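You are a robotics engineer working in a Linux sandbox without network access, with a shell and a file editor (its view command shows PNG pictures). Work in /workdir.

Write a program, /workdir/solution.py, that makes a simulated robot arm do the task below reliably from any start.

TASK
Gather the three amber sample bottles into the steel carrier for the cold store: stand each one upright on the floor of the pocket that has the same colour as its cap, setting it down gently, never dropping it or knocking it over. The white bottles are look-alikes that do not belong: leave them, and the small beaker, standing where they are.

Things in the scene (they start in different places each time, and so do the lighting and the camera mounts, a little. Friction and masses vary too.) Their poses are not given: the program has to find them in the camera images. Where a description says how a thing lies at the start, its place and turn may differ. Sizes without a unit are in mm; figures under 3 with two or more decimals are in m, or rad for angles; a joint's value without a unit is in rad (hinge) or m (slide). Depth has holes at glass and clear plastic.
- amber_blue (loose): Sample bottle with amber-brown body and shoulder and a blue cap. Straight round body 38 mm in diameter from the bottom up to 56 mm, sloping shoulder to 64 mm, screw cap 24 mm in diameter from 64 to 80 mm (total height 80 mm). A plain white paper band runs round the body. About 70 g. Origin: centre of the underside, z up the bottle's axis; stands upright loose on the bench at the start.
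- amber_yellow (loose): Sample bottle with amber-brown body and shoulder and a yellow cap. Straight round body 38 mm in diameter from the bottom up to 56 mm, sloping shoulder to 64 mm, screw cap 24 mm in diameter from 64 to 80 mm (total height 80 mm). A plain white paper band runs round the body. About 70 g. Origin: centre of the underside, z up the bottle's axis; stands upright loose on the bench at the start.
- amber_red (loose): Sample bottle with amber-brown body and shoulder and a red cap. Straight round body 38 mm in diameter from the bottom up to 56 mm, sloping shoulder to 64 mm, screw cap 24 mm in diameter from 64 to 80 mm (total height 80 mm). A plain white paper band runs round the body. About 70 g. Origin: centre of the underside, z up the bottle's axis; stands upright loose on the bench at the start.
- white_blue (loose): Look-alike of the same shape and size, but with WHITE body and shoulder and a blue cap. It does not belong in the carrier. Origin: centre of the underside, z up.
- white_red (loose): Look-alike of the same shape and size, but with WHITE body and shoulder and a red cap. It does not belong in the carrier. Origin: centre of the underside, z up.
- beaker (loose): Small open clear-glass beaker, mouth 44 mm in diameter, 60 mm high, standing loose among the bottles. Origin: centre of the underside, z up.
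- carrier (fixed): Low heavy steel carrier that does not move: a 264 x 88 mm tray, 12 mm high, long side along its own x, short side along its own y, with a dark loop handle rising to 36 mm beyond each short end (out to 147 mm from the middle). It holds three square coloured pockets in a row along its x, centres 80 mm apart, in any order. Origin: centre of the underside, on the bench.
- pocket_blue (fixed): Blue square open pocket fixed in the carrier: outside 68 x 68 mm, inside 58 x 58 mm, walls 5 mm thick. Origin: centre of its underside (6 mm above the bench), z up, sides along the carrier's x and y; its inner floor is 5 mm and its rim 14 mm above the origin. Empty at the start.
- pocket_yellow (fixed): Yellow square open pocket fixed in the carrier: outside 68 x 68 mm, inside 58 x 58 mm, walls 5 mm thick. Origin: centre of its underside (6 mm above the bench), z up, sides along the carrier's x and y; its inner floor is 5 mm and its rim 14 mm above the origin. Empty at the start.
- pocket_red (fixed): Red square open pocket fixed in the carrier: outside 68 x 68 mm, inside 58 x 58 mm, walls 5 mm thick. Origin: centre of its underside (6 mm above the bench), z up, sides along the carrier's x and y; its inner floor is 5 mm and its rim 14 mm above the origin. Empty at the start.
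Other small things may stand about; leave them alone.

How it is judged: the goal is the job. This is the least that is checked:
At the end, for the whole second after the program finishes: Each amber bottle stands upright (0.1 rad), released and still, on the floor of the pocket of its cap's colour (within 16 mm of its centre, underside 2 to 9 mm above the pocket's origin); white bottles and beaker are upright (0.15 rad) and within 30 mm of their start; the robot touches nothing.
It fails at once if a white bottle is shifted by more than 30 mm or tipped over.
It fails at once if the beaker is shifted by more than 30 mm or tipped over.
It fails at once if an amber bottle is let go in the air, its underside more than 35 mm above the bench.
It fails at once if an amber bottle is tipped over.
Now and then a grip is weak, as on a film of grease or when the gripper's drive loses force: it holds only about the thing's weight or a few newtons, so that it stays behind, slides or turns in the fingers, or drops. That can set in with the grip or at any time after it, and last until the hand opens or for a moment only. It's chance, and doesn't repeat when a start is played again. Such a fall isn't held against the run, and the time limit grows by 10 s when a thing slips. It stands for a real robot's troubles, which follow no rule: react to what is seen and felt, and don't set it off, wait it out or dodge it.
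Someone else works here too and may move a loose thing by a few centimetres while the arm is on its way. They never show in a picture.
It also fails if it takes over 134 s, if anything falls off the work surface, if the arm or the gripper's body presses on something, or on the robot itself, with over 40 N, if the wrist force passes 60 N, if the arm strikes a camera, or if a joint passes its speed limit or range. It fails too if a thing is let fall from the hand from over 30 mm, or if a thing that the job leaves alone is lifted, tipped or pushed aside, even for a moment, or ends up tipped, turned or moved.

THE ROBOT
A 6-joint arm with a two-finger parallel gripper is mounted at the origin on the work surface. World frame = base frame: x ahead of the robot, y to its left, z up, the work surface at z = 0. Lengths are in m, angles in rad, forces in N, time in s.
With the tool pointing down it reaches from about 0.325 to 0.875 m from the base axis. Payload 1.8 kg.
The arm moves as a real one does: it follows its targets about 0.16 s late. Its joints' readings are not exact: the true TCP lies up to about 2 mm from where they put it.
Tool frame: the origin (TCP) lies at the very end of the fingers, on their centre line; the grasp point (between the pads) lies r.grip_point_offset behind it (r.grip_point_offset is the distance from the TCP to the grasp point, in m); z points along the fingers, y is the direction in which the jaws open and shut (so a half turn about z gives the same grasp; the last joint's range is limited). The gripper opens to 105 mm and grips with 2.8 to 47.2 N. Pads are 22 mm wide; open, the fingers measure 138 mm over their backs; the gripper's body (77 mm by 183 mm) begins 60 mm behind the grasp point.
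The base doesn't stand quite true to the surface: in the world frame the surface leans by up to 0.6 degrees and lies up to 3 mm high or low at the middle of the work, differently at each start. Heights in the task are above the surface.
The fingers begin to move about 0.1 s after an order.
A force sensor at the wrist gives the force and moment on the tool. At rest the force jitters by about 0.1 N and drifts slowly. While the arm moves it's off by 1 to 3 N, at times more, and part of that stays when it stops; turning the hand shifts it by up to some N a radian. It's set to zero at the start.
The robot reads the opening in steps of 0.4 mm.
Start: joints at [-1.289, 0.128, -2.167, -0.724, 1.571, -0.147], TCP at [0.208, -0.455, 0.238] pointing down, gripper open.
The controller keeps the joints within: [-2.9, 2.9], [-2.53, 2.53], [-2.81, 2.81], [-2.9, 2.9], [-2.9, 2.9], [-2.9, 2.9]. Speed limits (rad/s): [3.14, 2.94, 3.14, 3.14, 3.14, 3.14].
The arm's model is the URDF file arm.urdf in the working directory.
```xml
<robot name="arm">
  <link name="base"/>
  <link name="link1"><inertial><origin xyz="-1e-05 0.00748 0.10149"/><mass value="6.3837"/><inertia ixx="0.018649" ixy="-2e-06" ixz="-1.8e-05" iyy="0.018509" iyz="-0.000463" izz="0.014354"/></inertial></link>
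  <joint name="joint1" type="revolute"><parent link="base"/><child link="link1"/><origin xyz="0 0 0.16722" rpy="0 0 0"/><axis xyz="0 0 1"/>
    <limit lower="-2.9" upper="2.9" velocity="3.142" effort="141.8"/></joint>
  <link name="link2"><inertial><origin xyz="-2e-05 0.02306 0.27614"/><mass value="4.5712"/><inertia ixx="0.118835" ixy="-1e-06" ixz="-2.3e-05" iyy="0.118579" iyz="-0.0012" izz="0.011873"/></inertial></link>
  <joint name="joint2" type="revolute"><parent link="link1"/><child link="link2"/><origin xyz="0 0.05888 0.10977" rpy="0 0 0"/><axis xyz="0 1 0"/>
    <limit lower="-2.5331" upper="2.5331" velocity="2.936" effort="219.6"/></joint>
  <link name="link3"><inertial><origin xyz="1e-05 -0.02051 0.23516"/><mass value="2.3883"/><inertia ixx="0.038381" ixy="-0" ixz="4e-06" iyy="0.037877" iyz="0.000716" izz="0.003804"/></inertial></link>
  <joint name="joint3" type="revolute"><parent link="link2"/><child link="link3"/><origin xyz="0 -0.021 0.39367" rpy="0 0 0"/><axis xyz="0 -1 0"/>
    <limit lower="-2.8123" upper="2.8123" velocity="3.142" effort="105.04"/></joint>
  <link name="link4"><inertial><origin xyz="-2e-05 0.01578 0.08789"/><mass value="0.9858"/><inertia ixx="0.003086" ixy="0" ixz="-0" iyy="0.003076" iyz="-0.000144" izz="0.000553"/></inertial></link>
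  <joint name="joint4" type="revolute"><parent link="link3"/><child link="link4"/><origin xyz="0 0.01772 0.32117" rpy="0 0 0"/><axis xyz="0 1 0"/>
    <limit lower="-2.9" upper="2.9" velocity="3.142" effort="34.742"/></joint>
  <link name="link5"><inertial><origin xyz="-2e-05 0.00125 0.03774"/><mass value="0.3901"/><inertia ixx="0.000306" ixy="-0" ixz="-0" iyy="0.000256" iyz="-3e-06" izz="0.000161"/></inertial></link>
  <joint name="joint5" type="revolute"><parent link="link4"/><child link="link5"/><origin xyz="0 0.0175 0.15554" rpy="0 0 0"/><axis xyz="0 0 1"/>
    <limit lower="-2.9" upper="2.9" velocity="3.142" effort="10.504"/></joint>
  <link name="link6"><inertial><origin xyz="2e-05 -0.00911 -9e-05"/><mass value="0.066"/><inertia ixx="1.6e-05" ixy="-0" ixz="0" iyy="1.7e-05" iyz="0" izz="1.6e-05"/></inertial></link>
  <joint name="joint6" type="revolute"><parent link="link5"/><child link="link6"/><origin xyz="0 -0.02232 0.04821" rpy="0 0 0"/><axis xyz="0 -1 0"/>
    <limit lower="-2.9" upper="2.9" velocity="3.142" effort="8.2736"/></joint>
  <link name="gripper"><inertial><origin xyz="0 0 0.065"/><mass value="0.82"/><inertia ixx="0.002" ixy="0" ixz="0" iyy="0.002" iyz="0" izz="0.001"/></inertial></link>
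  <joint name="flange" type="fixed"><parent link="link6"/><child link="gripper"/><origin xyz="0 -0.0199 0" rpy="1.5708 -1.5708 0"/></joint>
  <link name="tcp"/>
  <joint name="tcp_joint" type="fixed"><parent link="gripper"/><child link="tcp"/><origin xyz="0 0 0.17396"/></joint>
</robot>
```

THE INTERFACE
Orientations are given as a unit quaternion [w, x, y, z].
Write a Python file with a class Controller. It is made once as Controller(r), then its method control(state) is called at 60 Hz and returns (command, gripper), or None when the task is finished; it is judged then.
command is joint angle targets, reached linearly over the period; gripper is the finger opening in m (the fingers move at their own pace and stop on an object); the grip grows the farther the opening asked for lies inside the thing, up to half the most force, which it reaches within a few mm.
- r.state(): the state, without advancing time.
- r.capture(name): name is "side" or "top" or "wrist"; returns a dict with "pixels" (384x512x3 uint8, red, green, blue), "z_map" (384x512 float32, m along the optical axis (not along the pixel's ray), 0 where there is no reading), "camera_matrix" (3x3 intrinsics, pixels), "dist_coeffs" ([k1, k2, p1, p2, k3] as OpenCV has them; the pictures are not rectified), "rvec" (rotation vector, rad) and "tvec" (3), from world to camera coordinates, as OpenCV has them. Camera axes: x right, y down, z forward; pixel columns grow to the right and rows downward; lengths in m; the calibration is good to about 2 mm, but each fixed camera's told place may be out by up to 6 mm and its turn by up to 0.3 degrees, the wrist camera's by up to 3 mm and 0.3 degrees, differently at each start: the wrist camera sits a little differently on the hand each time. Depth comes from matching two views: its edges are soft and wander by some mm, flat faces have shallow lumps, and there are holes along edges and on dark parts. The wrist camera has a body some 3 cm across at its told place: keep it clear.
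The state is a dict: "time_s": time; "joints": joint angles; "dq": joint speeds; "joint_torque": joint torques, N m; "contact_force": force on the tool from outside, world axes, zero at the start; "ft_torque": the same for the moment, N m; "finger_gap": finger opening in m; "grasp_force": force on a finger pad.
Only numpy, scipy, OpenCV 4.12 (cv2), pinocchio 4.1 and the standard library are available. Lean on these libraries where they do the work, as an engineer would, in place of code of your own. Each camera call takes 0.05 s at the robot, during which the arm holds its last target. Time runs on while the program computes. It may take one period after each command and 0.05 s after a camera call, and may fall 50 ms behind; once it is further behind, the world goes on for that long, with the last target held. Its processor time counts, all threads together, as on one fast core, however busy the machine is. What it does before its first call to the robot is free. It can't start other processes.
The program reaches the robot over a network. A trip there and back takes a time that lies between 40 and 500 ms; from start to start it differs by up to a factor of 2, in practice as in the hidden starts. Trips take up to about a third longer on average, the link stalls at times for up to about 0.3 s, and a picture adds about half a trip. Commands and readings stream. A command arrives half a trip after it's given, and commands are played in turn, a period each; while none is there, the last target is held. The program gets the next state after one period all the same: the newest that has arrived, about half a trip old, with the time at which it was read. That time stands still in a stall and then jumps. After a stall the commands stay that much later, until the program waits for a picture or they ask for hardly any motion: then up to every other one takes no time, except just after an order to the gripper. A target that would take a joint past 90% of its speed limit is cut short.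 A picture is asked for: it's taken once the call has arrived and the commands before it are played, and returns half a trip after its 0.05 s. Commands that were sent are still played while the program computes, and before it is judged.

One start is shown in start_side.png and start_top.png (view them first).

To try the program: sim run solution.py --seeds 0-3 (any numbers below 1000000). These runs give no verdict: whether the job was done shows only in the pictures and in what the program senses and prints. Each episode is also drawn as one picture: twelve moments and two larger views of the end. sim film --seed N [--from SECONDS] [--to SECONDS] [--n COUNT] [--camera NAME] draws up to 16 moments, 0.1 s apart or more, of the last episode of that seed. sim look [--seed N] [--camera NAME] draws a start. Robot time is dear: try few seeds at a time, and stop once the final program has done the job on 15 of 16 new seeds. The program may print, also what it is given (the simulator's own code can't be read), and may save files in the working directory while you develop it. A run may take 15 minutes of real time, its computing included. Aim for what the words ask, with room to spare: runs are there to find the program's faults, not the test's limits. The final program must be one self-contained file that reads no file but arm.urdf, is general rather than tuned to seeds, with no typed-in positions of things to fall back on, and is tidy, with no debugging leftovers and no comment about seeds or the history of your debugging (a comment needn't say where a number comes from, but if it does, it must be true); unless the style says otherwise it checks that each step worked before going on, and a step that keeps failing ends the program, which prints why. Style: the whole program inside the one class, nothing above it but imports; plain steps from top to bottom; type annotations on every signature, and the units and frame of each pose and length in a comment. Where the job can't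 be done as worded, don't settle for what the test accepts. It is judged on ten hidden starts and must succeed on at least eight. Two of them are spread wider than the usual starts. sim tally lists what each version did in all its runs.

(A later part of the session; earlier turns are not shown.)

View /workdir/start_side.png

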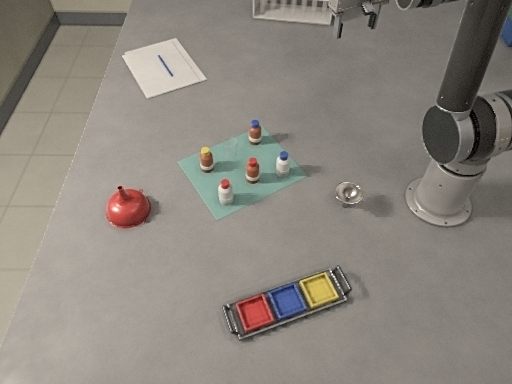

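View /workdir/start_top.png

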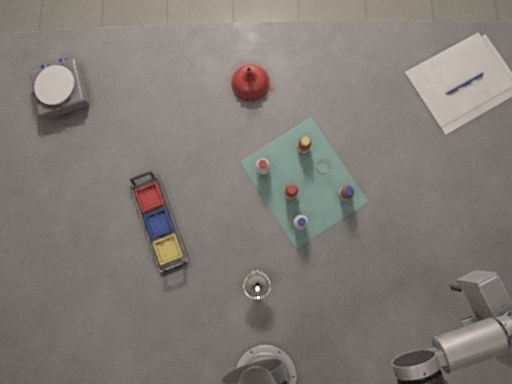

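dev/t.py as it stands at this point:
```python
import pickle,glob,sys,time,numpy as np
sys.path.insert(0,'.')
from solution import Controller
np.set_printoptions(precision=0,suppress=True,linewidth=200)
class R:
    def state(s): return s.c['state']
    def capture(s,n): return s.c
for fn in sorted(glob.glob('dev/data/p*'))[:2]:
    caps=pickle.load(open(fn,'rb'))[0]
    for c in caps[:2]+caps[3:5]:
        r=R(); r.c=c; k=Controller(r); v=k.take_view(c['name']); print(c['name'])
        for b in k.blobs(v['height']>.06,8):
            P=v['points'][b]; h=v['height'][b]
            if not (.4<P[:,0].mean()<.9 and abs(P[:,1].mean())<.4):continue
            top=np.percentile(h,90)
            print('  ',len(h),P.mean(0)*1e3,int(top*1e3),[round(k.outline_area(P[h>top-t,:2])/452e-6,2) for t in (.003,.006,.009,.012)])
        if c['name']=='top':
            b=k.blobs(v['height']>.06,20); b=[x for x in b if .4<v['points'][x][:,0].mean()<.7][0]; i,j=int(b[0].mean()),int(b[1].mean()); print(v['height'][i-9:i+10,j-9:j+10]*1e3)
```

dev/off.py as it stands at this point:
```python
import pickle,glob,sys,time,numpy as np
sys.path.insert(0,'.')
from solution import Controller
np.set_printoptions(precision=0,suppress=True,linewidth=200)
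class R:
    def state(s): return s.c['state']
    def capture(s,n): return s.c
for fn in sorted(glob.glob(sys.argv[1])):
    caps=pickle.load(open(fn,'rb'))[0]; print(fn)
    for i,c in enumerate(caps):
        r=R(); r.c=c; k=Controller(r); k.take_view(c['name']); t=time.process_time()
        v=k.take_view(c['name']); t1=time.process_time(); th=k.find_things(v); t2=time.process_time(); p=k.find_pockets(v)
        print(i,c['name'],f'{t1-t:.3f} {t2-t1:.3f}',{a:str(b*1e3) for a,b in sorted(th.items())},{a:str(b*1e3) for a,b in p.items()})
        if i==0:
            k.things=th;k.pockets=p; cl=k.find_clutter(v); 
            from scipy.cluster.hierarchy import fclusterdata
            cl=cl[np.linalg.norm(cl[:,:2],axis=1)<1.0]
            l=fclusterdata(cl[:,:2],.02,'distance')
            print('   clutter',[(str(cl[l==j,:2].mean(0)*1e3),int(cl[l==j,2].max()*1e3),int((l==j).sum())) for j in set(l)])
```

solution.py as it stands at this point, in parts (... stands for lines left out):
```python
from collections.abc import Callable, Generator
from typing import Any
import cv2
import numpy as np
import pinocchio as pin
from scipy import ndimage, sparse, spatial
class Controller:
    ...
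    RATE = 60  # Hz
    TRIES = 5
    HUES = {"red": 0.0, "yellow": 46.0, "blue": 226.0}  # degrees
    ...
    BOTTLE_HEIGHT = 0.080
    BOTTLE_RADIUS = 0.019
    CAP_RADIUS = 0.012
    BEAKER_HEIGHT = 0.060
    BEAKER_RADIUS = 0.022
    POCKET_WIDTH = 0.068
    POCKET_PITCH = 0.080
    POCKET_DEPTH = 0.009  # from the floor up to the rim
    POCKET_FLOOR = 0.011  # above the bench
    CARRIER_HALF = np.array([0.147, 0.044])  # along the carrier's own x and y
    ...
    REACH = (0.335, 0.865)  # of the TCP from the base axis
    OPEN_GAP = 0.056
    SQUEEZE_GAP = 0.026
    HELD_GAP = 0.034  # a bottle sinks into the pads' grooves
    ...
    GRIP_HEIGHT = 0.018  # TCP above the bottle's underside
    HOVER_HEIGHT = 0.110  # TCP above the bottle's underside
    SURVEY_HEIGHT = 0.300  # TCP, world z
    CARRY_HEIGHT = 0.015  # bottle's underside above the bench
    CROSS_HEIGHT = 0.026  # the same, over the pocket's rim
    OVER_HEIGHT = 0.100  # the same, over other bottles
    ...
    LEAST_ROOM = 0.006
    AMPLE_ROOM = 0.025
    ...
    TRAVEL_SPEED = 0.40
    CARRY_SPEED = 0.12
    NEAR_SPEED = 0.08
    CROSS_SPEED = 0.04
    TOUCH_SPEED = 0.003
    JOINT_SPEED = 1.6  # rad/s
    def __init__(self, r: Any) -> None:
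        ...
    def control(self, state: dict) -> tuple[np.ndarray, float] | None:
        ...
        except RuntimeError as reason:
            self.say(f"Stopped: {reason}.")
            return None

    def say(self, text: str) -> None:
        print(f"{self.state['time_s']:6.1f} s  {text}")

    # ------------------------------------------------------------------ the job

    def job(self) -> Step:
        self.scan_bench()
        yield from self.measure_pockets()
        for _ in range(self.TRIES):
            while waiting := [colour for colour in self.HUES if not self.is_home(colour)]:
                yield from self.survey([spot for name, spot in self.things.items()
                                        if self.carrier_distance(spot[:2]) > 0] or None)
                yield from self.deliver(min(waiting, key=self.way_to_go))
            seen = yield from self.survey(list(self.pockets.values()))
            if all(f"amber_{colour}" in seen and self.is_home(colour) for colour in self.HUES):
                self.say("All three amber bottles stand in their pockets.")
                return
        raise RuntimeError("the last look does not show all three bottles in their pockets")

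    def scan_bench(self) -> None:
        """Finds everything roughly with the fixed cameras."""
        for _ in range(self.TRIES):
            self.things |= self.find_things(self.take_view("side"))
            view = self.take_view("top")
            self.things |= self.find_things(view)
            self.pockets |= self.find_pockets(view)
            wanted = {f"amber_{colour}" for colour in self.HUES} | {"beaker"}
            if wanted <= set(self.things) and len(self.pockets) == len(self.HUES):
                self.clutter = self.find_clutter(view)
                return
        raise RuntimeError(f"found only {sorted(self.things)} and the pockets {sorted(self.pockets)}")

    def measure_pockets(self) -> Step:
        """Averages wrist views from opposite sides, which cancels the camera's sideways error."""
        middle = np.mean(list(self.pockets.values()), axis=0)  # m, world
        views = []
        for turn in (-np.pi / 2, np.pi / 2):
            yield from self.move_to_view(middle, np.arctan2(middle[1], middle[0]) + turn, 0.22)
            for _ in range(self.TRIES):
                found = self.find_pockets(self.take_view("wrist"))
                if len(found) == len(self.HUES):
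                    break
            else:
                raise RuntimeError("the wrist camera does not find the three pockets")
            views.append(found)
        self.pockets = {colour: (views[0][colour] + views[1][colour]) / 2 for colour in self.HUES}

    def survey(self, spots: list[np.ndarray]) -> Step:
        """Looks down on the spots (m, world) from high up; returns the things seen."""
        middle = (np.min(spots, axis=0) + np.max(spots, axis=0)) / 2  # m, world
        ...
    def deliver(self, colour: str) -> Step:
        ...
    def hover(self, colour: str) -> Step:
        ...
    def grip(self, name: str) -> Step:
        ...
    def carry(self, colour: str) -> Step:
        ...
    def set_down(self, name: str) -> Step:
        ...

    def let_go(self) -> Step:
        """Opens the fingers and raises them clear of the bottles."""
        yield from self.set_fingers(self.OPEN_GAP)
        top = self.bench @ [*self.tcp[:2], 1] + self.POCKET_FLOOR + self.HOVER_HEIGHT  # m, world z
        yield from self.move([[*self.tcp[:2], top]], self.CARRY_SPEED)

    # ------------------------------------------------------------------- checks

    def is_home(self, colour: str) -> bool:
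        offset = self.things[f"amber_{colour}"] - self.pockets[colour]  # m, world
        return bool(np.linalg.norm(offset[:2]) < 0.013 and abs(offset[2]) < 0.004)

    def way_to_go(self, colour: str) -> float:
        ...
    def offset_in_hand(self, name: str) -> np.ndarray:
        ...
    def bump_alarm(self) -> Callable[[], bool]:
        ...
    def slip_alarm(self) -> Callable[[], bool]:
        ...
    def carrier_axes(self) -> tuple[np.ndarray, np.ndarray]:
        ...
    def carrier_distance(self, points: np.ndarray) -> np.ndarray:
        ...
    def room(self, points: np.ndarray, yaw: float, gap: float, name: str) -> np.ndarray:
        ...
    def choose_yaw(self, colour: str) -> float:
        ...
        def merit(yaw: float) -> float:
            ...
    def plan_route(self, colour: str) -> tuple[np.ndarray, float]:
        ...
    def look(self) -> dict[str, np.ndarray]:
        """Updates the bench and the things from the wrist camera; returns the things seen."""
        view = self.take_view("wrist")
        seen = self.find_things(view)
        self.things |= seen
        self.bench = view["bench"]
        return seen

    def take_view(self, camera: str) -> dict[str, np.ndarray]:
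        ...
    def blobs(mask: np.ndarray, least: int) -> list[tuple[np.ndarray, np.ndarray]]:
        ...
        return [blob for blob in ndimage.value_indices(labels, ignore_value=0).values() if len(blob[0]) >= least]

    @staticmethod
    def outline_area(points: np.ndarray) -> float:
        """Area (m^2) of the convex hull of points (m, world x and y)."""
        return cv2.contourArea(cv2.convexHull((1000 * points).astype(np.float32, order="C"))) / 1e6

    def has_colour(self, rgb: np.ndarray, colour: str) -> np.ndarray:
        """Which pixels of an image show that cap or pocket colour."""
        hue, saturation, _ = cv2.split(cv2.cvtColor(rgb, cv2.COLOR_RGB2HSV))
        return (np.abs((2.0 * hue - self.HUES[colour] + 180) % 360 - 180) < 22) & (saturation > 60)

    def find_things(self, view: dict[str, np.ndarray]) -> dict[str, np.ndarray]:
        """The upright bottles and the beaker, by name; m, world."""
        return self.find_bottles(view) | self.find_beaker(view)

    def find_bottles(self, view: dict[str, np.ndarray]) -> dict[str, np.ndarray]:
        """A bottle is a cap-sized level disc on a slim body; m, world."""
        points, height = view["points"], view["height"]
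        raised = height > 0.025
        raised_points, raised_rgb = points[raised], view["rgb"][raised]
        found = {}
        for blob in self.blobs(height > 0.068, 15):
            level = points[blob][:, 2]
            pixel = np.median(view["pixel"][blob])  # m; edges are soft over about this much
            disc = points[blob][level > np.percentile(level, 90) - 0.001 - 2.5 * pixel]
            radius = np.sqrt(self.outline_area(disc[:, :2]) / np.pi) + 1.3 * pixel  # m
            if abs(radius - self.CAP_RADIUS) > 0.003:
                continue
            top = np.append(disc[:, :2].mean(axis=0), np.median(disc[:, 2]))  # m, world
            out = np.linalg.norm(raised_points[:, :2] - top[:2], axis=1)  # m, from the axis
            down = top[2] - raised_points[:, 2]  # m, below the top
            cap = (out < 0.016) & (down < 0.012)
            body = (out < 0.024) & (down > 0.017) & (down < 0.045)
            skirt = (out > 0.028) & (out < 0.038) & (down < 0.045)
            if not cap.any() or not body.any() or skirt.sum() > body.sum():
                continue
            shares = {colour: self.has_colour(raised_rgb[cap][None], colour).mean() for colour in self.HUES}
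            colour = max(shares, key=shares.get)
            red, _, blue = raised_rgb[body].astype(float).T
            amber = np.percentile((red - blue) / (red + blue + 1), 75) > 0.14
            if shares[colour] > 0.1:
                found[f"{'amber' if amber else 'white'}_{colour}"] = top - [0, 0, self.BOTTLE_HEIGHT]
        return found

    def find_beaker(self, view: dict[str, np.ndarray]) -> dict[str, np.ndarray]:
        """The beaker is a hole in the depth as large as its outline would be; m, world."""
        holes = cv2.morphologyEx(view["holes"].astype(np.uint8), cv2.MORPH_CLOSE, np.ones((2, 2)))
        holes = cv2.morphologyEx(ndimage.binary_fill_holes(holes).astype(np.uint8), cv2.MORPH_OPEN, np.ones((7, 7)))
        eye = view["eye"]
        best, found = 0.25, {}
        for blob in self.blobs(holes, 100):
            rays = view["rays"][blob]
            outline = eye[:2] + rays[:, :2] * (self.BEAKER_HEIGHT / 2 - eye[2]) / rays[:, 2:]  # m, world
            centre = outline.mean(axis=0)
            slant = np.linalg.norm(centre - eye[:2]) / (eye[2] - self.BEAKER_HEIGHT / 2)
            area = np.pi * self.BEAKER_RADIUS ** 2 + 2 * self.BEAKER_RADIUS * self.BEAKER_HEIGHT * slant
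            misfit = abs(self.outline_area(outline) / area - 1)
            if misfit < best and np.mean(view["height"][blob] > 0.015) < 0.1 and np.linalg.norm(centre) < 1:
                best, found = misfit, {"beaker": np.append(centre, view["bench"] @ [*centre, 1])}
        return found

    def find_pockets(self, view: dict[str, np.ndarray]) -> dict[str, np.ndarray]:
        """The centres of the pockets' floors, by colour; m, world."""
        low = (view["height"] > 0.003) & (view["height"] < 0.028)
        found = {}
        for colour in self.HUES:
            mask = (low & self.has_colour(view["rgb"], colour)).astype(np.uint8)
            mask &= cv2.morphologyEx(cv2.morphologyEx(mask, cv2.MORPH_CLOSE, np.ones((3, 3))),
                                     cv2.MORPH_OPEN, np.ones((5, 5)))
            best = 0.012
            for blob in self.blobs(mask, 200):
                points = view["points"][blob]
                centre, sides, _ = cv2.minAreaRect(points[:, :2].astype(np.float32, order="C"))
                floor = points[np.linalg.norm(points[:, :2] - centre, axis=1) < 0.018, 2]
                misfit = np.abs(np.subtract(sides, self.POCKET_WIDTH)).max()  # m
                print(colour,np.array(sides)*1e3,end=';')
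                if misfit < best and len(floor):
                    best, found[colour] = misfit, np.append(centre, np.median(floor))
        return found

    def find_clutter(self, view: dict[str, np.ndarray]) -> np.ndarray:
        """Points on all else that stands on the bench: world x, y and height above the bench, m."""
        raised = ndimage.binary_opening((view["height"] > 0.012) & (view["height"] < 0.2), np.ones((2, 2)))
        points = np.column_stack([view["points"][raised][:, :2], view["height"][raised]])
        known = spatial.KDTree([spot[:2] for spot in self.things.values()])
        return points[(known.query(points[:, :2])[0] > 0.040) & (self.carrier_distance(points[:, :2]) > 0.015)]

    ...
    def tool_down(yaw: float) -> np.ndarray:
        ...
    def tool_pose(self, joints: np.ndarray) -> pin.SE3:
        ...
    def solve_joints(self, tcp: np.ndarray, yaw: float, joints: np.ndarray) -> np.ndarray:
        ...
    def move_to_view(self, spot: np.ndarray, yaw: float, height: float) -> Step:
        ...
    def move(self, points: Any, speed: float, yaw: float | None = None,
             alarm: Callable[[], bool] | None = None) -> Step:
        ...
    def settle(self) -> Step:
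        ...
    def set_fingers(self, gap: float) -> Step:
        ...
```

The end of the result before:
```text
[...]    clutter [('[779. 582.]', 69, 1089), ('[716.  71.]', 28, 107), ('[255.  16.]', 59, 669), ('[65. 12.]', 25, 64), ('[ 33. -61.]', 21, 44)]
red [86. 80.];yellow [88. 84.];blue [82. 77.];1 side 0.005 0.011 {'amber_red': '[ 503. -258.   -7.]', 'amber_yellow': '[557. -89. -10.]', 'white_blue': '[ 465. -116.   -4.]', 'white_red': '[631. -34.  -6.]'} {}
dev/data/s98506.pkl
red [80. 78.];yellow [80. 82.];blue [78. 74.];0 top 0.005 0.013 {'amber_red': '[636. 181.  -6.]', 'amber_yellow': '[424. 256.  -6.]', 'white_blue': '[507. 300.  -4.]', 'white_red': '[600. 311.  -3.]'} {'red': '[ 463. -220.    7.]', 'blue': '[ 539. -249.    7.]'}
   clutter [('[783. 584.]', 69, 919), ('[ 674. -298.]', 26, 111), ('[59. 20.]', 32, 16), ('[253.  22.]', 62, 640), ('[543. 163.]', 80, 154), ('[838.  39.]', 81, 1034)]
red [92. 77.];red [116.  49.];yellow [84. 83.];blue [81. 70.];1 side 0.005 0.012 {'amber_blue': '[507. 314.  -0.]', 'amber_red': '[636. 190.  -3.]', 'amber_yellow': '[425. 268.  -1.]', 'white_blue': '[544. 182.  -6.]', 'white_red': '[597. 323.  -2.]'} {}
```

```bash
cd /workdir; cat > dev/t.py <<'E'
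import pickle,glob,sys,time,numpy as np,cv2
sys.path.insert(0,'.')
from solution import Controller
from scipy import ndimage
np.set_printoptions(precision=2,suppress=True,linewidth=200)
class R:
    def state(s): return s.c['state']
    def capture(s,n): return s.c
tiles=[]
for fn in sorted(glob.glob('dev/data/*')):
    caps=pickle.load(open(fn,'rb'))[0]
    for c in caps[:2]+caps[3:6]:
        r=R(); r.c=c; k=Controller(r); view=k.take_view(c['name']); out=[]
        holes = cv2.morphologyEx(view["holes"].astype(np.uint8), cv2.MORPH_CLOSE, np.ones((2, 2)))
        holes = cv2.morphologyEx(ndimage.binary_fill_holes(holes).astype(np.uint8), cv2.MORPH_OPEN, np.ones((7, 7)))
        eye=view['eye']
        for blob in k.blobs(holes,60):
            rays = view["rays"][blob]
            outline = eye[:2] + rays[:, :2] * (.03 - eye[2]) / rays[:, 2:]
            centre = outline.mean(axis=0)
            slant = np.linalg.norm(centre - eye[:2]) / (eye[2] - .03)
            area = np.pi * .022 ** 2 + 2 * .022*.06 * slant
            if np.linalg.norm(centre)<1:
                out.append((str(centre),round(k.outline_area(outline)/area,2),round(float(np.mean(view["height"][blob] > 0.015)),2)))
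        print(c['name'],out)
        if c['name']=='top':
            h=cv2.boxFilter(view['holes'].astype(np.float32),-1,(17,17)); h[:60]=0;h[300:]=0;h[:,:100]=0; h[:,430:]=0
            i,j=np.unravel_index(h.argmax(),h.shape); tiles.append(cv2.resize(view['holes'][i-20:i+20,j-20:j+20].astype(np.uint8)*255,None,fx=5,fy=5,interpolation=0))
a=cv2.cvtColor(np.vstack([np.hstack(tiles[:7]),np.hstack(tiles[7:14])]),cv2.COLOR_GRAY2BGR)
c=pickle.load(open(sorted(glob.glob('dev/data/p*'))[1],'rb'))[0][3]
im=c['pixels'][60:270,372:512]; hsv=cv2.cvtColor(im,cv2.COLOR_RGB2HSV)
b=np.hstack([im[...,::-1]]+[cv2.cvtColor((hsv[...,1]>t).astype(np.uint8)*255,cv2.COLOR_GRAY2BGR) for t in (60,80,100)])
b=cv2.resize(b,(1400,525),interpolation=0)
cv2.imwrite('dev/f.png',np.vstack([a,b]))
E
python3 dev/t.py
```

View /workdir/dev/f.png

```text
top [('[ 0.56 -0.17]', np.float64(0.73), 0.0)]
side [('[ 0.56 -0.17]', np.float64(0.75), 0.0)]
wrist [('[ 0.56 -0.17]', np.float64(0.8), 0.0)]
wrist [('[ 0.52 -0.18]', np.float64(0.07), 0.0)]
wrist [('[ 0.56 -0.17]', np.float64(0.6), 0.0)]
top [('[0.55 0.21]', np.float64(0.69), 0.0)]
side [('[0.55 0.21]', np.float64(0.75), 0.0)]
wrist [('[0.54 0.21]', np.float64(0.85), 0.0)]
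wrist [('[0.54 0.22]', np.float64(0.83), 0.0)]
wrist [('[0.54 0.21]', np.float64(0.92), 0.0)]
top [('[0.52 0.04]', np.float64(0.7), 0.0)]
side [('[-0.16 -0.97]', np.float64(0.28), 0.0), ('[0.53 0.04]', np.float64(0.74), 0.0)]
top [('[ 0.54 -0.29]', np.float64(0.73), 0.0)]
side [('[ 0.54 -0.28]', np.float64(0.77), 0.0)]
top [('[ 0.68 -0.08]', np.float64(0.73), 0.0)]
side [('[ 0.21 -0.97]', np.float64(0.24), 0.0), ('[ 0.68 -0.08]', np.float64(0.74), 0.0)]
top [('[0.59 0.23]', np.float64(0.73), 0.0)]
side [('[0.58 0.23]', np.float64(0.73), 0.0)]
top [('[ 0.72 -0.14]', np.float64(0.72), 0.0)]
side [('[ 0.73 -0.15]', np.float64(0.76), 0.0)]
top [('[ 0.41 -0.15]', np.float64(0.73), 0.0)]
side [('[ 0.41 -0.14]', np.float64(0.76), 0.0)]
top [('[0.46 0.2 ]', np.float64(0.73), 0.0)]
side [('[0.47 0.2 ]', np.float64(0.77), 0.0)]
top [('[0.46 0.13]', np.float64(0.75), 0.0)]
side [('[0.45 0.12]', np.float64(0.77), 0.0)]
top [('[ 0.66 -0.27]', np.float64(0.74), 0.0)]
side [('[ 0.64 -0.28]', np.float64(0.72), 0.0)]
top [('[ 0.35 -0.33]', np.float64(0.75), 0.0)]
side [('[ 0.18 -0.79]', np.float64(0.84), 0.23), ('[ 0.35 -0.32]', np.float64(0.64), 0.0)]
top [('[ 0.58 -0.21]', np.float64(0.73), 0.0)]
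side [('[-0.32 -0.61]', np.float64(0.5), 0.0), ('[ 0.58 -0.2 ]', np.float64(0.73), 0.0)]
top [('[0.45 0.16]', np.float64(0.74), 0.0)]
side [('[0.45 0.16]', np.float64(0.73), 0.0)]
```

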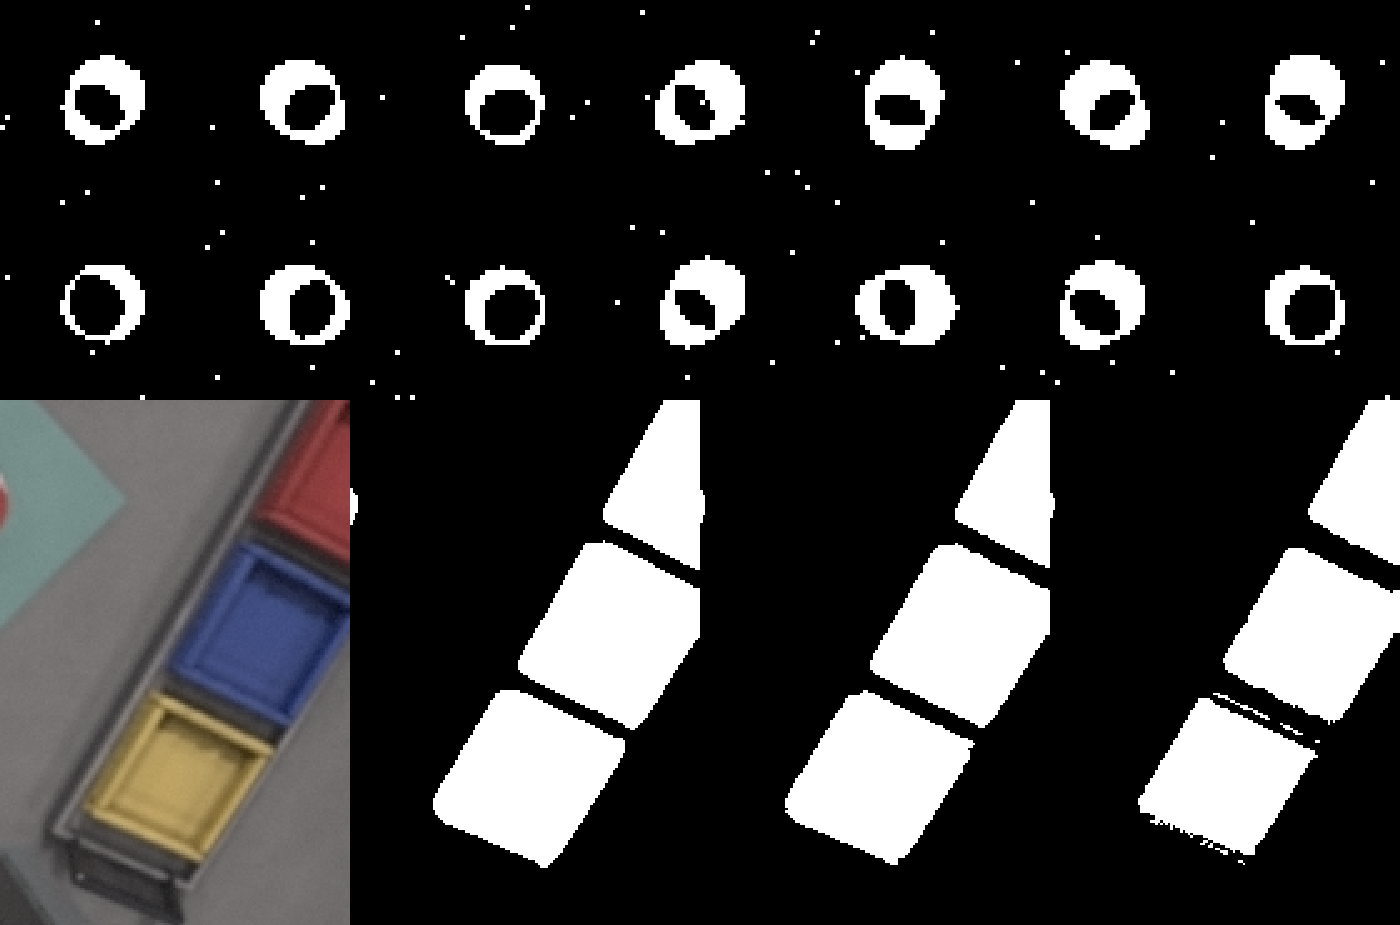

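```bash
cd /workdir; python3 - <<'E'
s=open('solution.py').read()
def rep(a,b,new):
    global s
    i=s.index(a); j=s.index(b,i); s=s[:i]+new+s[j:]
def sub(a,b):
    global s
    assert s.count(a)==1,a
    s=s.replace(a,b)
rep('    def job(self)','    def measure_pockets','''    def job(self) -> Step:
        spots = self.scan_bench()
        yield from self.measure_pockets()
        yield from self.name_things(spots)
        for _ in range(self.TRIES):
            while waiting := [colour for colour in self.HUES if not self.is_home(colour)]:
                yield from self.deliver(min(waiting, key=self.way_to_go))
                if len(waiting) > 1:
                    yield from self.survey(spots)
            seen = yield from self.survey(list(self.pockets.values()))
            if all(f"amber_{colour}" in seen and self.is_home(colour) for colour in self.HUES):
                self.say("All three amber bottles stand in their pockets.")
                return
        raise RuntimeError("the last look does not show all three bottles in their pockets")

    def scan_bench(self) -> list[np.ndarray]:
        """Maps the bench roughly from the top camera; returns where loose things stand (m, world)."""
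        for _ in range(self.TRIES):
            view = self.take_view("top")
            self.pockets |= self.find_pockets(view)
            spots = [spot for _, spot in self.find_bottles(view) + self.find_beaker(view)]
            if len(spots) >= len(self.NAMES) and len(self.pockets) == len(self.HUES):
                break
        if not spots or len(self.pockets) < len(self.HUES):
            raise RuntimeError("the top camera does not find the bottles and the three pockets")
        self.clutter = self.find_clutter(view, spots)
        return spots

    def name_things(self, spots: list[np.ndarray]) -> Step:
        """Tells the loose things at the spots (m, world) apart with the wrist camera."""
        for group in [spots] + [[spot] for spot in spots]:
            yield from self.survey(group)
            if not (missing := self.NAMES - set(self.things)):
                break
        else:
            raise RuntimeError(f"the wrist camera does not find {sorted(missing)}")
        known = spatial.KDTree([spot[:2] for spot in self.things.values()])
        self.clutter = self.clutter[known.query(self.clutter[:, :2])[0] > 0.040]

''')
sub('''    HUES = {''','''    NAMES = {"amber_blue", "amber_yellow", "amber_red", "white_blue", "white_red", "beaker"}
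    HUES = {''')
sub('seen = self.find_things(view)','seen = dict(self.find_bottles(view) + self.find_beaker(view))')
rep('    def has_colour','    def find_bottles','''    def tint(self, rgb: np.ndarray, colour: str) -> np.ndarray:
        """How strongly (0 to 255) each pixel of an image shows that cap or pocket colour."""
        hue = 2.0 * cv2.cvtColor(rgb, cv2.COLOR_RGB2HSV)[..., 0]  # degrees
        return np.ptp(rgb, axis=-1) * (np.abs((hue - self.HUES[colour] + 180) % 360 - 180) < 22)

''')
sub('''    def find_bottles(self, view: dict[str, np.ndarray]) -> dict[str, np.ndarray]:
        """A bottle is a cap-sized level disc on a slim body; m, world."""''','''    def find_bottles(self, view: dict[str, np.ndarray]) -> list[tuple[str, np.ndarray]]:
        """Name and position (m, world) of each upright bottle: a cap-sized level disc on a slim body."""''')
sub('''        found = {}
        for blob in self.blobs(height > 0.068, 15):''','''        found = []
        for blob in self.blobs(height > 0.068, 15):''')
rep('            shares = {colour','        return found','''            tints = {colour: self.tint(raised_rgb[cap][None], colour).mean() for colour in self.HUES}
            colour = max(tints, key=tints.get)
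            red, _, blue = raised_rgb[body].astype(float).T
            amber = np.percentile((red - blue) / (red + blue + 1), 75) > 0.14
            if tints[colour] > 12:
                found.append((f"{'amber' if amber else 'white'}_{colour}", top - [0, 0, self.BOTTLE_HEIGHT]))
''')
sub('''    def find_beaker(self, view: dict[str, np.ndarray]) -> dict[str, np.ndarray]:
        """The beaker is a hole in the depth as large as its outline would be; m, world."""''','''    def find_beaker(self, view: dict[str, np.ndarray]) -> list[tuple[str, np.ndarray]]:
        """Name and position (m, world) of the beaker, if seen: a hole in the depth of its size."""''')
sub('best, found = 0.25, {}','radius = self.BEAKER_RADIUS - 0.002  # m; it narrows below the mouth\n        best, found = 0.25, []')
sub('area = np.pi * self.BEAKER_RADIUS ** 2 + 2 * self.BEAKER_RADIUS * self.BEAKER_HEIGHT * slant','area = np.pi * radius ** 2 + 2 * radius * self.BEAKER_HEIGHT * slant  # m^2')
sub('''{"beaker": np.append(centre, view["bench"] @ [*centre, 1])}''','''[("beaker", np.append(centre, view["bench"] @ [*centre, 1]))]''')
rep('        low = (view["height"] > 0.003)','                centre, sides','''        low = view["height"] < 0.028
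        found = {}
        for colour in self.HUES:
            tint = self.tint(view["rgb"], colour)
            best = 0.012
            for blob in self.blobs(ndimage.binary_opening(low & (tint > 22), np.ones((3, 3))), 200):
                points = view["points"][blob][tint[blob] > 0.6 * np.median(tint[blob])]  # colour bleeds outward
''')
rep('    def find_clutter','    # ---------------------------------------------------------------','''    def find_clutter(self, view: dict[str, np.ndarray], spots: list[np.ndarray]) -> np.ndarray:
        """Raised points away from the carrier and the spots (m, world): world x, y and height, m."""
        raised = ndimage.binary_opening((view["height"] > 0.012) & (view["height"] < 0.2), np.ones((2, 2)))
        points = np.column_stack([view["points"][raised][:, :2], view["height"][raised]])
        from_spots = spatial.KDTree(np.array(spots)[:, :2]).query(points[:, :2])[0]  # m
        return points[(from_spots > 0.045) & (self.carrier_distance(points[:, :2]) > 0.015)]

''')
open('solution.py','w').write(s)
E
sed -i "s/th=k.find_things(v)/th=k.find_bottles(v)+k.find_beaker(v)/; s/{a:str(b\*1e3) for a,b in sorted(th.items())}/len(th),[(a,str(b*1e3)) for a,b in sorted(th,key=lambda x:x[0])]/; s/k.things=th;k.pockets=p; cl=k.find_clutter(v)/k.pockets=p; cl=k.find_clutter(v,[b for a,b in th])/; s/r=R(); r.c=c;/if c['name']=='side': continue\n        r=R(); r.c=c;/" dev/off.py; python3 dev/off.py 'dev/data/*.pkl'
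```

```text
dev/data/p0_6595.pkl
red [ 80. 121.];red [72. 71.];yellow [74. 71.];blue [66. 69.];0 top 0.006 0.014 6 [('amber_blue', '[ 652. -149.   -8.]'), ('amber_red', '[498. -39.  -6.]'), ('amber_yellow', '[597. -30.  -9.]'), ('beaker', '[ 556. -166.   -3.]'), ('white_blue', '[ 737. -116.  -12.]'), ('white_red', '[674.  16.  -8.]')] {'red': '[595. 171.   8.]', 'yellow': '[526. 137.   6.]', 'blue': '[452. 101.  10.]'}
   clutter [('[58. 11.]', 27, 8), ('[246.  26.]', 58, 651), ('[776. 591.]', 69, 1002), ('[827.  45.]', 84, 1019)]
2 wrist 0.009 0.005 0 [] {}
red [80. 17.];red [69. 72.];yellow [70. 72.];blue [74. 70.];3 wrist 0.008 0.011 6 [('amber_blue', '[ 659. -152.   -2.]'), ('amber_red', '[508. -43.  -0.]'), ('amber_yellow', '[603. -36.  -1.]'), ('beaker', '[ 556. -172.   -0.]'), ('white_blue', '[ 744. -121.   -2.]'), ('white_red', '[684.  11.  -2.]')] {'red': '[600. 166.  10.]', 'yellow': '[527. 131.  11.]', 'blue': '[453.  95.  12.]'}
red [17. 80.];red [68. 70.];yellow [14. 54.];blue [37. 18.];4 wrist 0.009 0.012 4 [('amber_blue', '[ 659. -153.   -1.]'), ('amber_yellow', '[603. -36.  -1.]'), ('white_blue', '[ 744. -120.   -2.]'), ('white_red', '[684.  10.  -1.]')] {'red': '[600. 164.  11.]'}
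red [ 36. 104.];yellow [52. 60.];5 wrist 0.008 0.014 5 [('amber_blue', '[ 657. -155.   -1.]'), ('amber_red', '[506. -45.   0.]'), ('amber_yellow', '[601. -38.  -0.]'), ('white_blue', '[ 741. -122.   -2.]'), ('white_red', '[682.   9.  -1.]')] {}
red [ 81. 122.];red [74. 71.];yellow [74. 70.];blue [66. 69.];6 top 0.005 0.013 4 [('amber_blue', '[ 652. -149.   -9.]'), ('beaker', '[ 556. -166.   -3.]'), ('white_blue', '[ 736. -116.  -10.]'), ('white_red', '[674.  17.  -6.]')] {'red': '[596. 170.   7.]', 'yellow': '[526. 137.   8.]', 'blue': '[451. 101.  12.]'}
dev/data/p1_5548.pkl
red [137. 108.];red [72. 71.];yellow [72. 71.];blue [68. 66.];0 top 0.005 0.013 6 [('amber_red', '[617. 146.   2.]'), ('amber_yellow', '[689.  89.   1.]'), ('beaker', '[547. 213.   3.]'), ('white_blue', '[527.  54.  -2.]'), ('white_blue', '[470. 115.  -0.]'), ('white_red', '[596.   3.  -2.]')] {'red': '[ 612. -196.   12.]', 'yellow': '[ 464. -131.   13.]', 'blue': '[ 537. -164.   11.]'}
   clutter [('[257.  20.]', 60, 682), ('[ 14. -75.]', 15, 10), ('[ 53. -59.]', 20, 13), ('[47. 67.]', 14, 4), ('[71. 15.]', 21, 45), ('[786. 581.]', 71, 899), ('[837.  35.]', 85, 1002)]
yellow [63. 43.];2 wrist 0.008 0.006 0 [] {}
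red [52. 66.];yellow [75. 71.];blue [74. 69.];3 wrist 0.008 0.010 5 [('amber_blue', '[461. 113.  -2.]'), ('amber_red', '[612. 147.  -1.]'), ('beaker', '[537. 214.  -1.]'), ('white_blue', '[522.  55.  -2.]'), ('white_red', '[591.   2.  -2.]')] {'yellow': '[ 453. -133.    8.]', 'blue': '[ 528. -167.    8.]'}
yellow [64. 70.];4 wrist 0.008 0.012 5 [('amber_blue', '[461. 115.  -1.]'), ('amber_red', '[612. 147.  -1.]'), ('beaker', '[536. 217.  -0.]'), ('white_blue', '[522.  56.  -1.]'), ('white_red', '[592.   3.  -2.]')] {'yellow': '[ 456. -129.    8.]'}
5 wrist 0.008 0.012 5 [('amber_blue', '[462. 114.  -1.]'), ('amber_red', '[613. 146.  -1.]'), ('amber_yellow', '[682.  87.  -1.]'), ('beaker', '[538. 211.  -0.]'), ('white_blue', '[523.  55.  -1.]')] {}
red [ 84. 130.];red [72. 70.];yellow [73. 72.];blue [69. 65.];6 top 0.005 0.014 2 [('beaker', '[547. 212.   3.]'), ('white_red', '[594.   2.  -1.]')] {'red': '[ 612. -196.   11.]', 'yellow': '[ 464. -132.   11.]', 'blue': '[ 537. -164.   10.]'}
dev/data/s16611.pkl
red [ 87. 121.];red [71. 74.];yellow [72. 75.];blue [68. 65.];0 top 0.005 0.013 6 [('amber_red', '[429. 247.  -5.]'), ('amber_yellow', '[516. 198.  -3.]'), ('beaker', '[523.  36.   1.]'), ('white_blue', '[590. 162.  -3.]'), ('white_blue', '[448. 104.  -4.]'), ('white_red', '[367. 134.  -6.]')] {'red': '[ 378. -265.   12.]', 'yellow': '[ 448. -299.   13.]', 'blue': '[ 519. -335.   12.]'}
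   clutter [('[247.  19.]', 63, 662), ('[ 49. -14.]', 32, 345), ('[775. 585.]', 70, 1117), ('[826.  39.]', 83, 992)]
dev/data/s39027.pkl
red [ 80. 128.];red [76. 71.];yellow [73. 71.];blue [65. 65.];0 top 0.005 0.014 6 [('amber_blue', '[ 646. -146.   -4.]'), ('amber_red', '[ 631. -312.   -1.]'), ('amber_yellow', '[ 441. -287.   -5.]'), ('beaker', '[ 540. -286.   -1.]'), ('white_blue', '[ 456. -140.   -6.]'), ('white_red', '[ 554. -162.   -3.]')] {'red': '[597. 196.  12.]', 'yellow': '[674. 203.   9.]', 'blue': '[513. 189.   9.]'}
   clutter [('[253.  17.]', 61, 651), ('[ 54. -11.]', 33, 497), ('[783. 579.]', 70, 1034), ('[836.  33.]', 85, 1058)]
dev/data/s40576.pkl
red [ 52. 120.];red [71. 71.];yellow [71. 71.];blue [69. 67.];0 top 0.005 0.014 6 [('amber_blue', '[ 574. -185.   -8.]'), ('amber_red', '[587. -56.  -6.]'), ('amber_yellow', '[ 670. -231.   -7.]'), ('beaker', '[680. -84.  -4.]'), ('white_blue', '[ 488. -209.  -10.]'), ('white_red', '[497. -59.  -6.]')] {'red': '[465. 215.   9.]', 'yellow': '[388. 233.   9.]', 'blue': '[543. 198.  10.]'}
   clutter [('[252.  20.]', 60, 637), ('[60. 14.]', 28, 85), ('[ 11. -70.]', 17, 40), ('[782. 581.]', 69, 1012), ('[834.  36.]', 78, 1064)]
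dev/data/s41381.pkl
red [ 71. 128.];red [71. 70.];yellow [71. 72.];blue [69. 64.];0 top 0.005 0.013 6 [('amber_blue', '[506. 205.  -5.]'), ('amber_red', '[522.  98.  -6.]'), ('amber_yellow', '[617. 107.  -6.]'), ('beaker', '[586. 234.  -2.]'), ('white_blue', '[402. 214.  -2.]'), ('white_red', '[446.  49.  -4.]')] {'red': '[ 457. -149.   10.]', 'yellow': '[ 604. -216.    9.]', 'blue': '[ 530. -182.    9.]'}
   clutter [('[252.  23.]', 62, 689), ('[781. 584.]', 68, 877), ('[834.  38.]', 83, 1023)]
dev/data/s45034.pkl
red [ 69. 120.];red [70. 68.];yellow [74. 69.];blue [70. 67.];0 top 0.005 0.012 6 [('amber_blue', '[663.  -6.  -6.]'), ('amber_red', '[ 627. -161.   -9.]'), ('amber_yellow', '[580. -42. -10.]'), ('beaker', '[ 723. -144.   -3.]'), ('white_blue', '[491. -64.  -9.]'), ('white_red', '[ 546. -188.   -7.]')] {'red': '[513. 252.   6.]', 'yellow': '[360. 304.   4.]', 'blue': '[437. 278.   2.]'}
   clutter [('[250.  24.]', 60, 657), ('[54. 35.]', 30, 132), ('[ 50. -53.]', 14, 4), ('[ 24. -68.]', 15, 8), ('[780. 590.]', 70, 917), ('[837.  42.]', 88, 1012)]
dev/data/s57003.pkl
red [73. 71.];yellow [72. 69.];blue [67. 66.];0 top 0.005 0.013 6 [('amber_red', '[ 418. -274.    2.]'), ('amber_yellow', '[ 605. -238.    0.]'), ('beaker', '[ 408. -145.    5.]'), ('white_blue', '[ 495. -112.    4.]'), ('white_blue', '[ 500. -248.   -0.]'), ('white_red', '[576. -99.   0.]')] {'red': '[508.  80.  15.]', 'yellow': '[581. 108.  15.]', 'blue': '[656. 137.  16.]'}
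   clutter [('[775. 589.]', 71, 1071), ('[249.  24.]', 61, 677), ('[49. -2.]', 39, 257)]
dev/data/s60913.pkl
red [130.  80.];red [72. 70.];yellow [72. 71.];blue [67. 64.];0 top 0.005 0.012 6 [('amber_red', '[542. 207.   1.]'), ('amber_yellow', '[371. 216.   5.]'), ('beaker', '[463. 198.   7.]'), ('white_blue', '[529.  43.   4.]'), ('white_blue', '[436.  79.   4.]'), ('white_red', '[344.  78.   4.]')] {'red': '[ 600. -190.   17.]', 'yellow': '[ 441. -170.   19.]', 'blue': '[ 520. -180.   17.]'}
   clutter [('[56.  7.]', 44, 53), ('[ 19. -60.]', 35, 16), ('[779. 582.]', 68, 1101), ('[833.  35.]', 78, 1112)]
dev/data/s71112.pkl
red [131.  83.];red [69. 72.];yellow [69. 72.];blue [65. 69.];0 top 0.005 0.013 6 [('amber_blue', '[629.  56.   0.]'), ('amber_red', '[686. 181.   2.]'), ('amber_yellow', '[505. 262.   2.]'), ('beaker', '[458. 130.   6.]'), ('white_blue', '[545.  98.   4.]'), ('white_red', '[602. 214.   0.]')] {'red': '[ 553. -258.   17.]', 'yellow': '[ 400. -302.   16.]', 'blue': '[ 476. -280.   18.]'}
   clutter [('[56. 11.]', 47, 86), ('[249.  16.]', 59, 614), ('[781. 578.]', 70, 1105), ('[834.  31.]', 84, 1075)]
dev/data/s75285.pkl
red [ 54. 116.];red [73. 71.];yellow [72. 71.];blue [68. 67.];0 top 0.005 0.013 6 [('amber_red', '[ 585. -385.   -4.]'), ('amber_yellow', '[ 432. -310.   -4.]'), ('beaker', '[ 657. -274.    2.]'), ('white_blue', '[ 571. -209.   -1.]'), ('white_blue', '[ 502. -341.   -3.]'), ('white_red', '[ 481. -200.   -1.]')] {'red': '[594. 297.  15.]', 'yellow': '[518. 315.  15.]', 'blue': '[439. 334.  15.]'}
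   clutter [('[63. 15.]', 42, 89), ('[261.  26.]', 61, 676), ('[786. 586.]', 69, 783), ('[844.  42.]', 82, 1074)]
dev/data/s78167.pkl
red [135.  75.];red [70. 71.];yellow [70. 73.];blue [66. 67.];0 top 0.005 0.013 6 [('amber_blue', '[ 512. -399.   -4.]'), ('amber_red', '[ 560. -291.   -3.]'), ('amber_yellow', '[ 433. -368.   -2.]'), ('beaker', '[ 352. -332.    2.]'), ('white_blue', '[ 466. -246.   -3.]'), ('white_red', '[ 381. -222.   -2.]')] {'red': '[653. 255.   8.]', 'yellow': '[498. 211.   9.]', 'blue': '[575. 233.   9.]'}
   clutter [('[261.  22.]', 61, 592), ('[64.  8.]', 22, 12), ('[788. 581.]', 69, 799), ('[842.  38.]', 83, 1032)]
dev/data/s92572.pkl
red [71. 72.];yellow [72. 73.];blue [68. 66.];0 top 0.005 0.013 6 [('amber_blue', '[ 673. -197.   -1.]'), ('amber_red', '[ 501. -258.   -2.]'), ('amber_yellow', '[550. -93.   0.]'), ('beaker', '[ 579. -206.    4.]'), ('white_blue', '[ 463. -121.    2.]'), ('white_red', '[624. -44.   1.]')] {'red': '[580. 111.  16.]', 'yellow': '[656.  90.  18.]', 'blue': '[501. 133.  16.]'}
   clutter [('[779. 582.]', 69, 1089), ('[255.  16.]', 59, 669), ('[65. 12.]', 25, 64), ('[ 33. -61.]', 21, 44)]
dev/data/s98506.pkl
red [130.  73.];red [71. 69.];yellow [71. 70.];blue [70. 66.];0 top 0.005 0.014 6 [('amber_red', '[636. 181.  -6.]'), ('amber_yellow', '[424. 256.  -6.]'), ('beaker', '[453. 157.  -0.]'), ('white_blue', '[545. 167.  -3.]'), ('white_blue', '[507. 300.  -4.]'), ('white_red', '[600. 311.  -3.]')] {'red': '[ 463. -220.    7.]', 'yellow': '[ 614. -276.    6.]', 'blue': '[ 538. -248.    7.]'}
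   clutter [('[59. 20.]', 32, 16), ('[253.  22.]', 62, 640), ('[783. 584.]', 69, 919), ('[838.  39.]', 81, 1034)]
```

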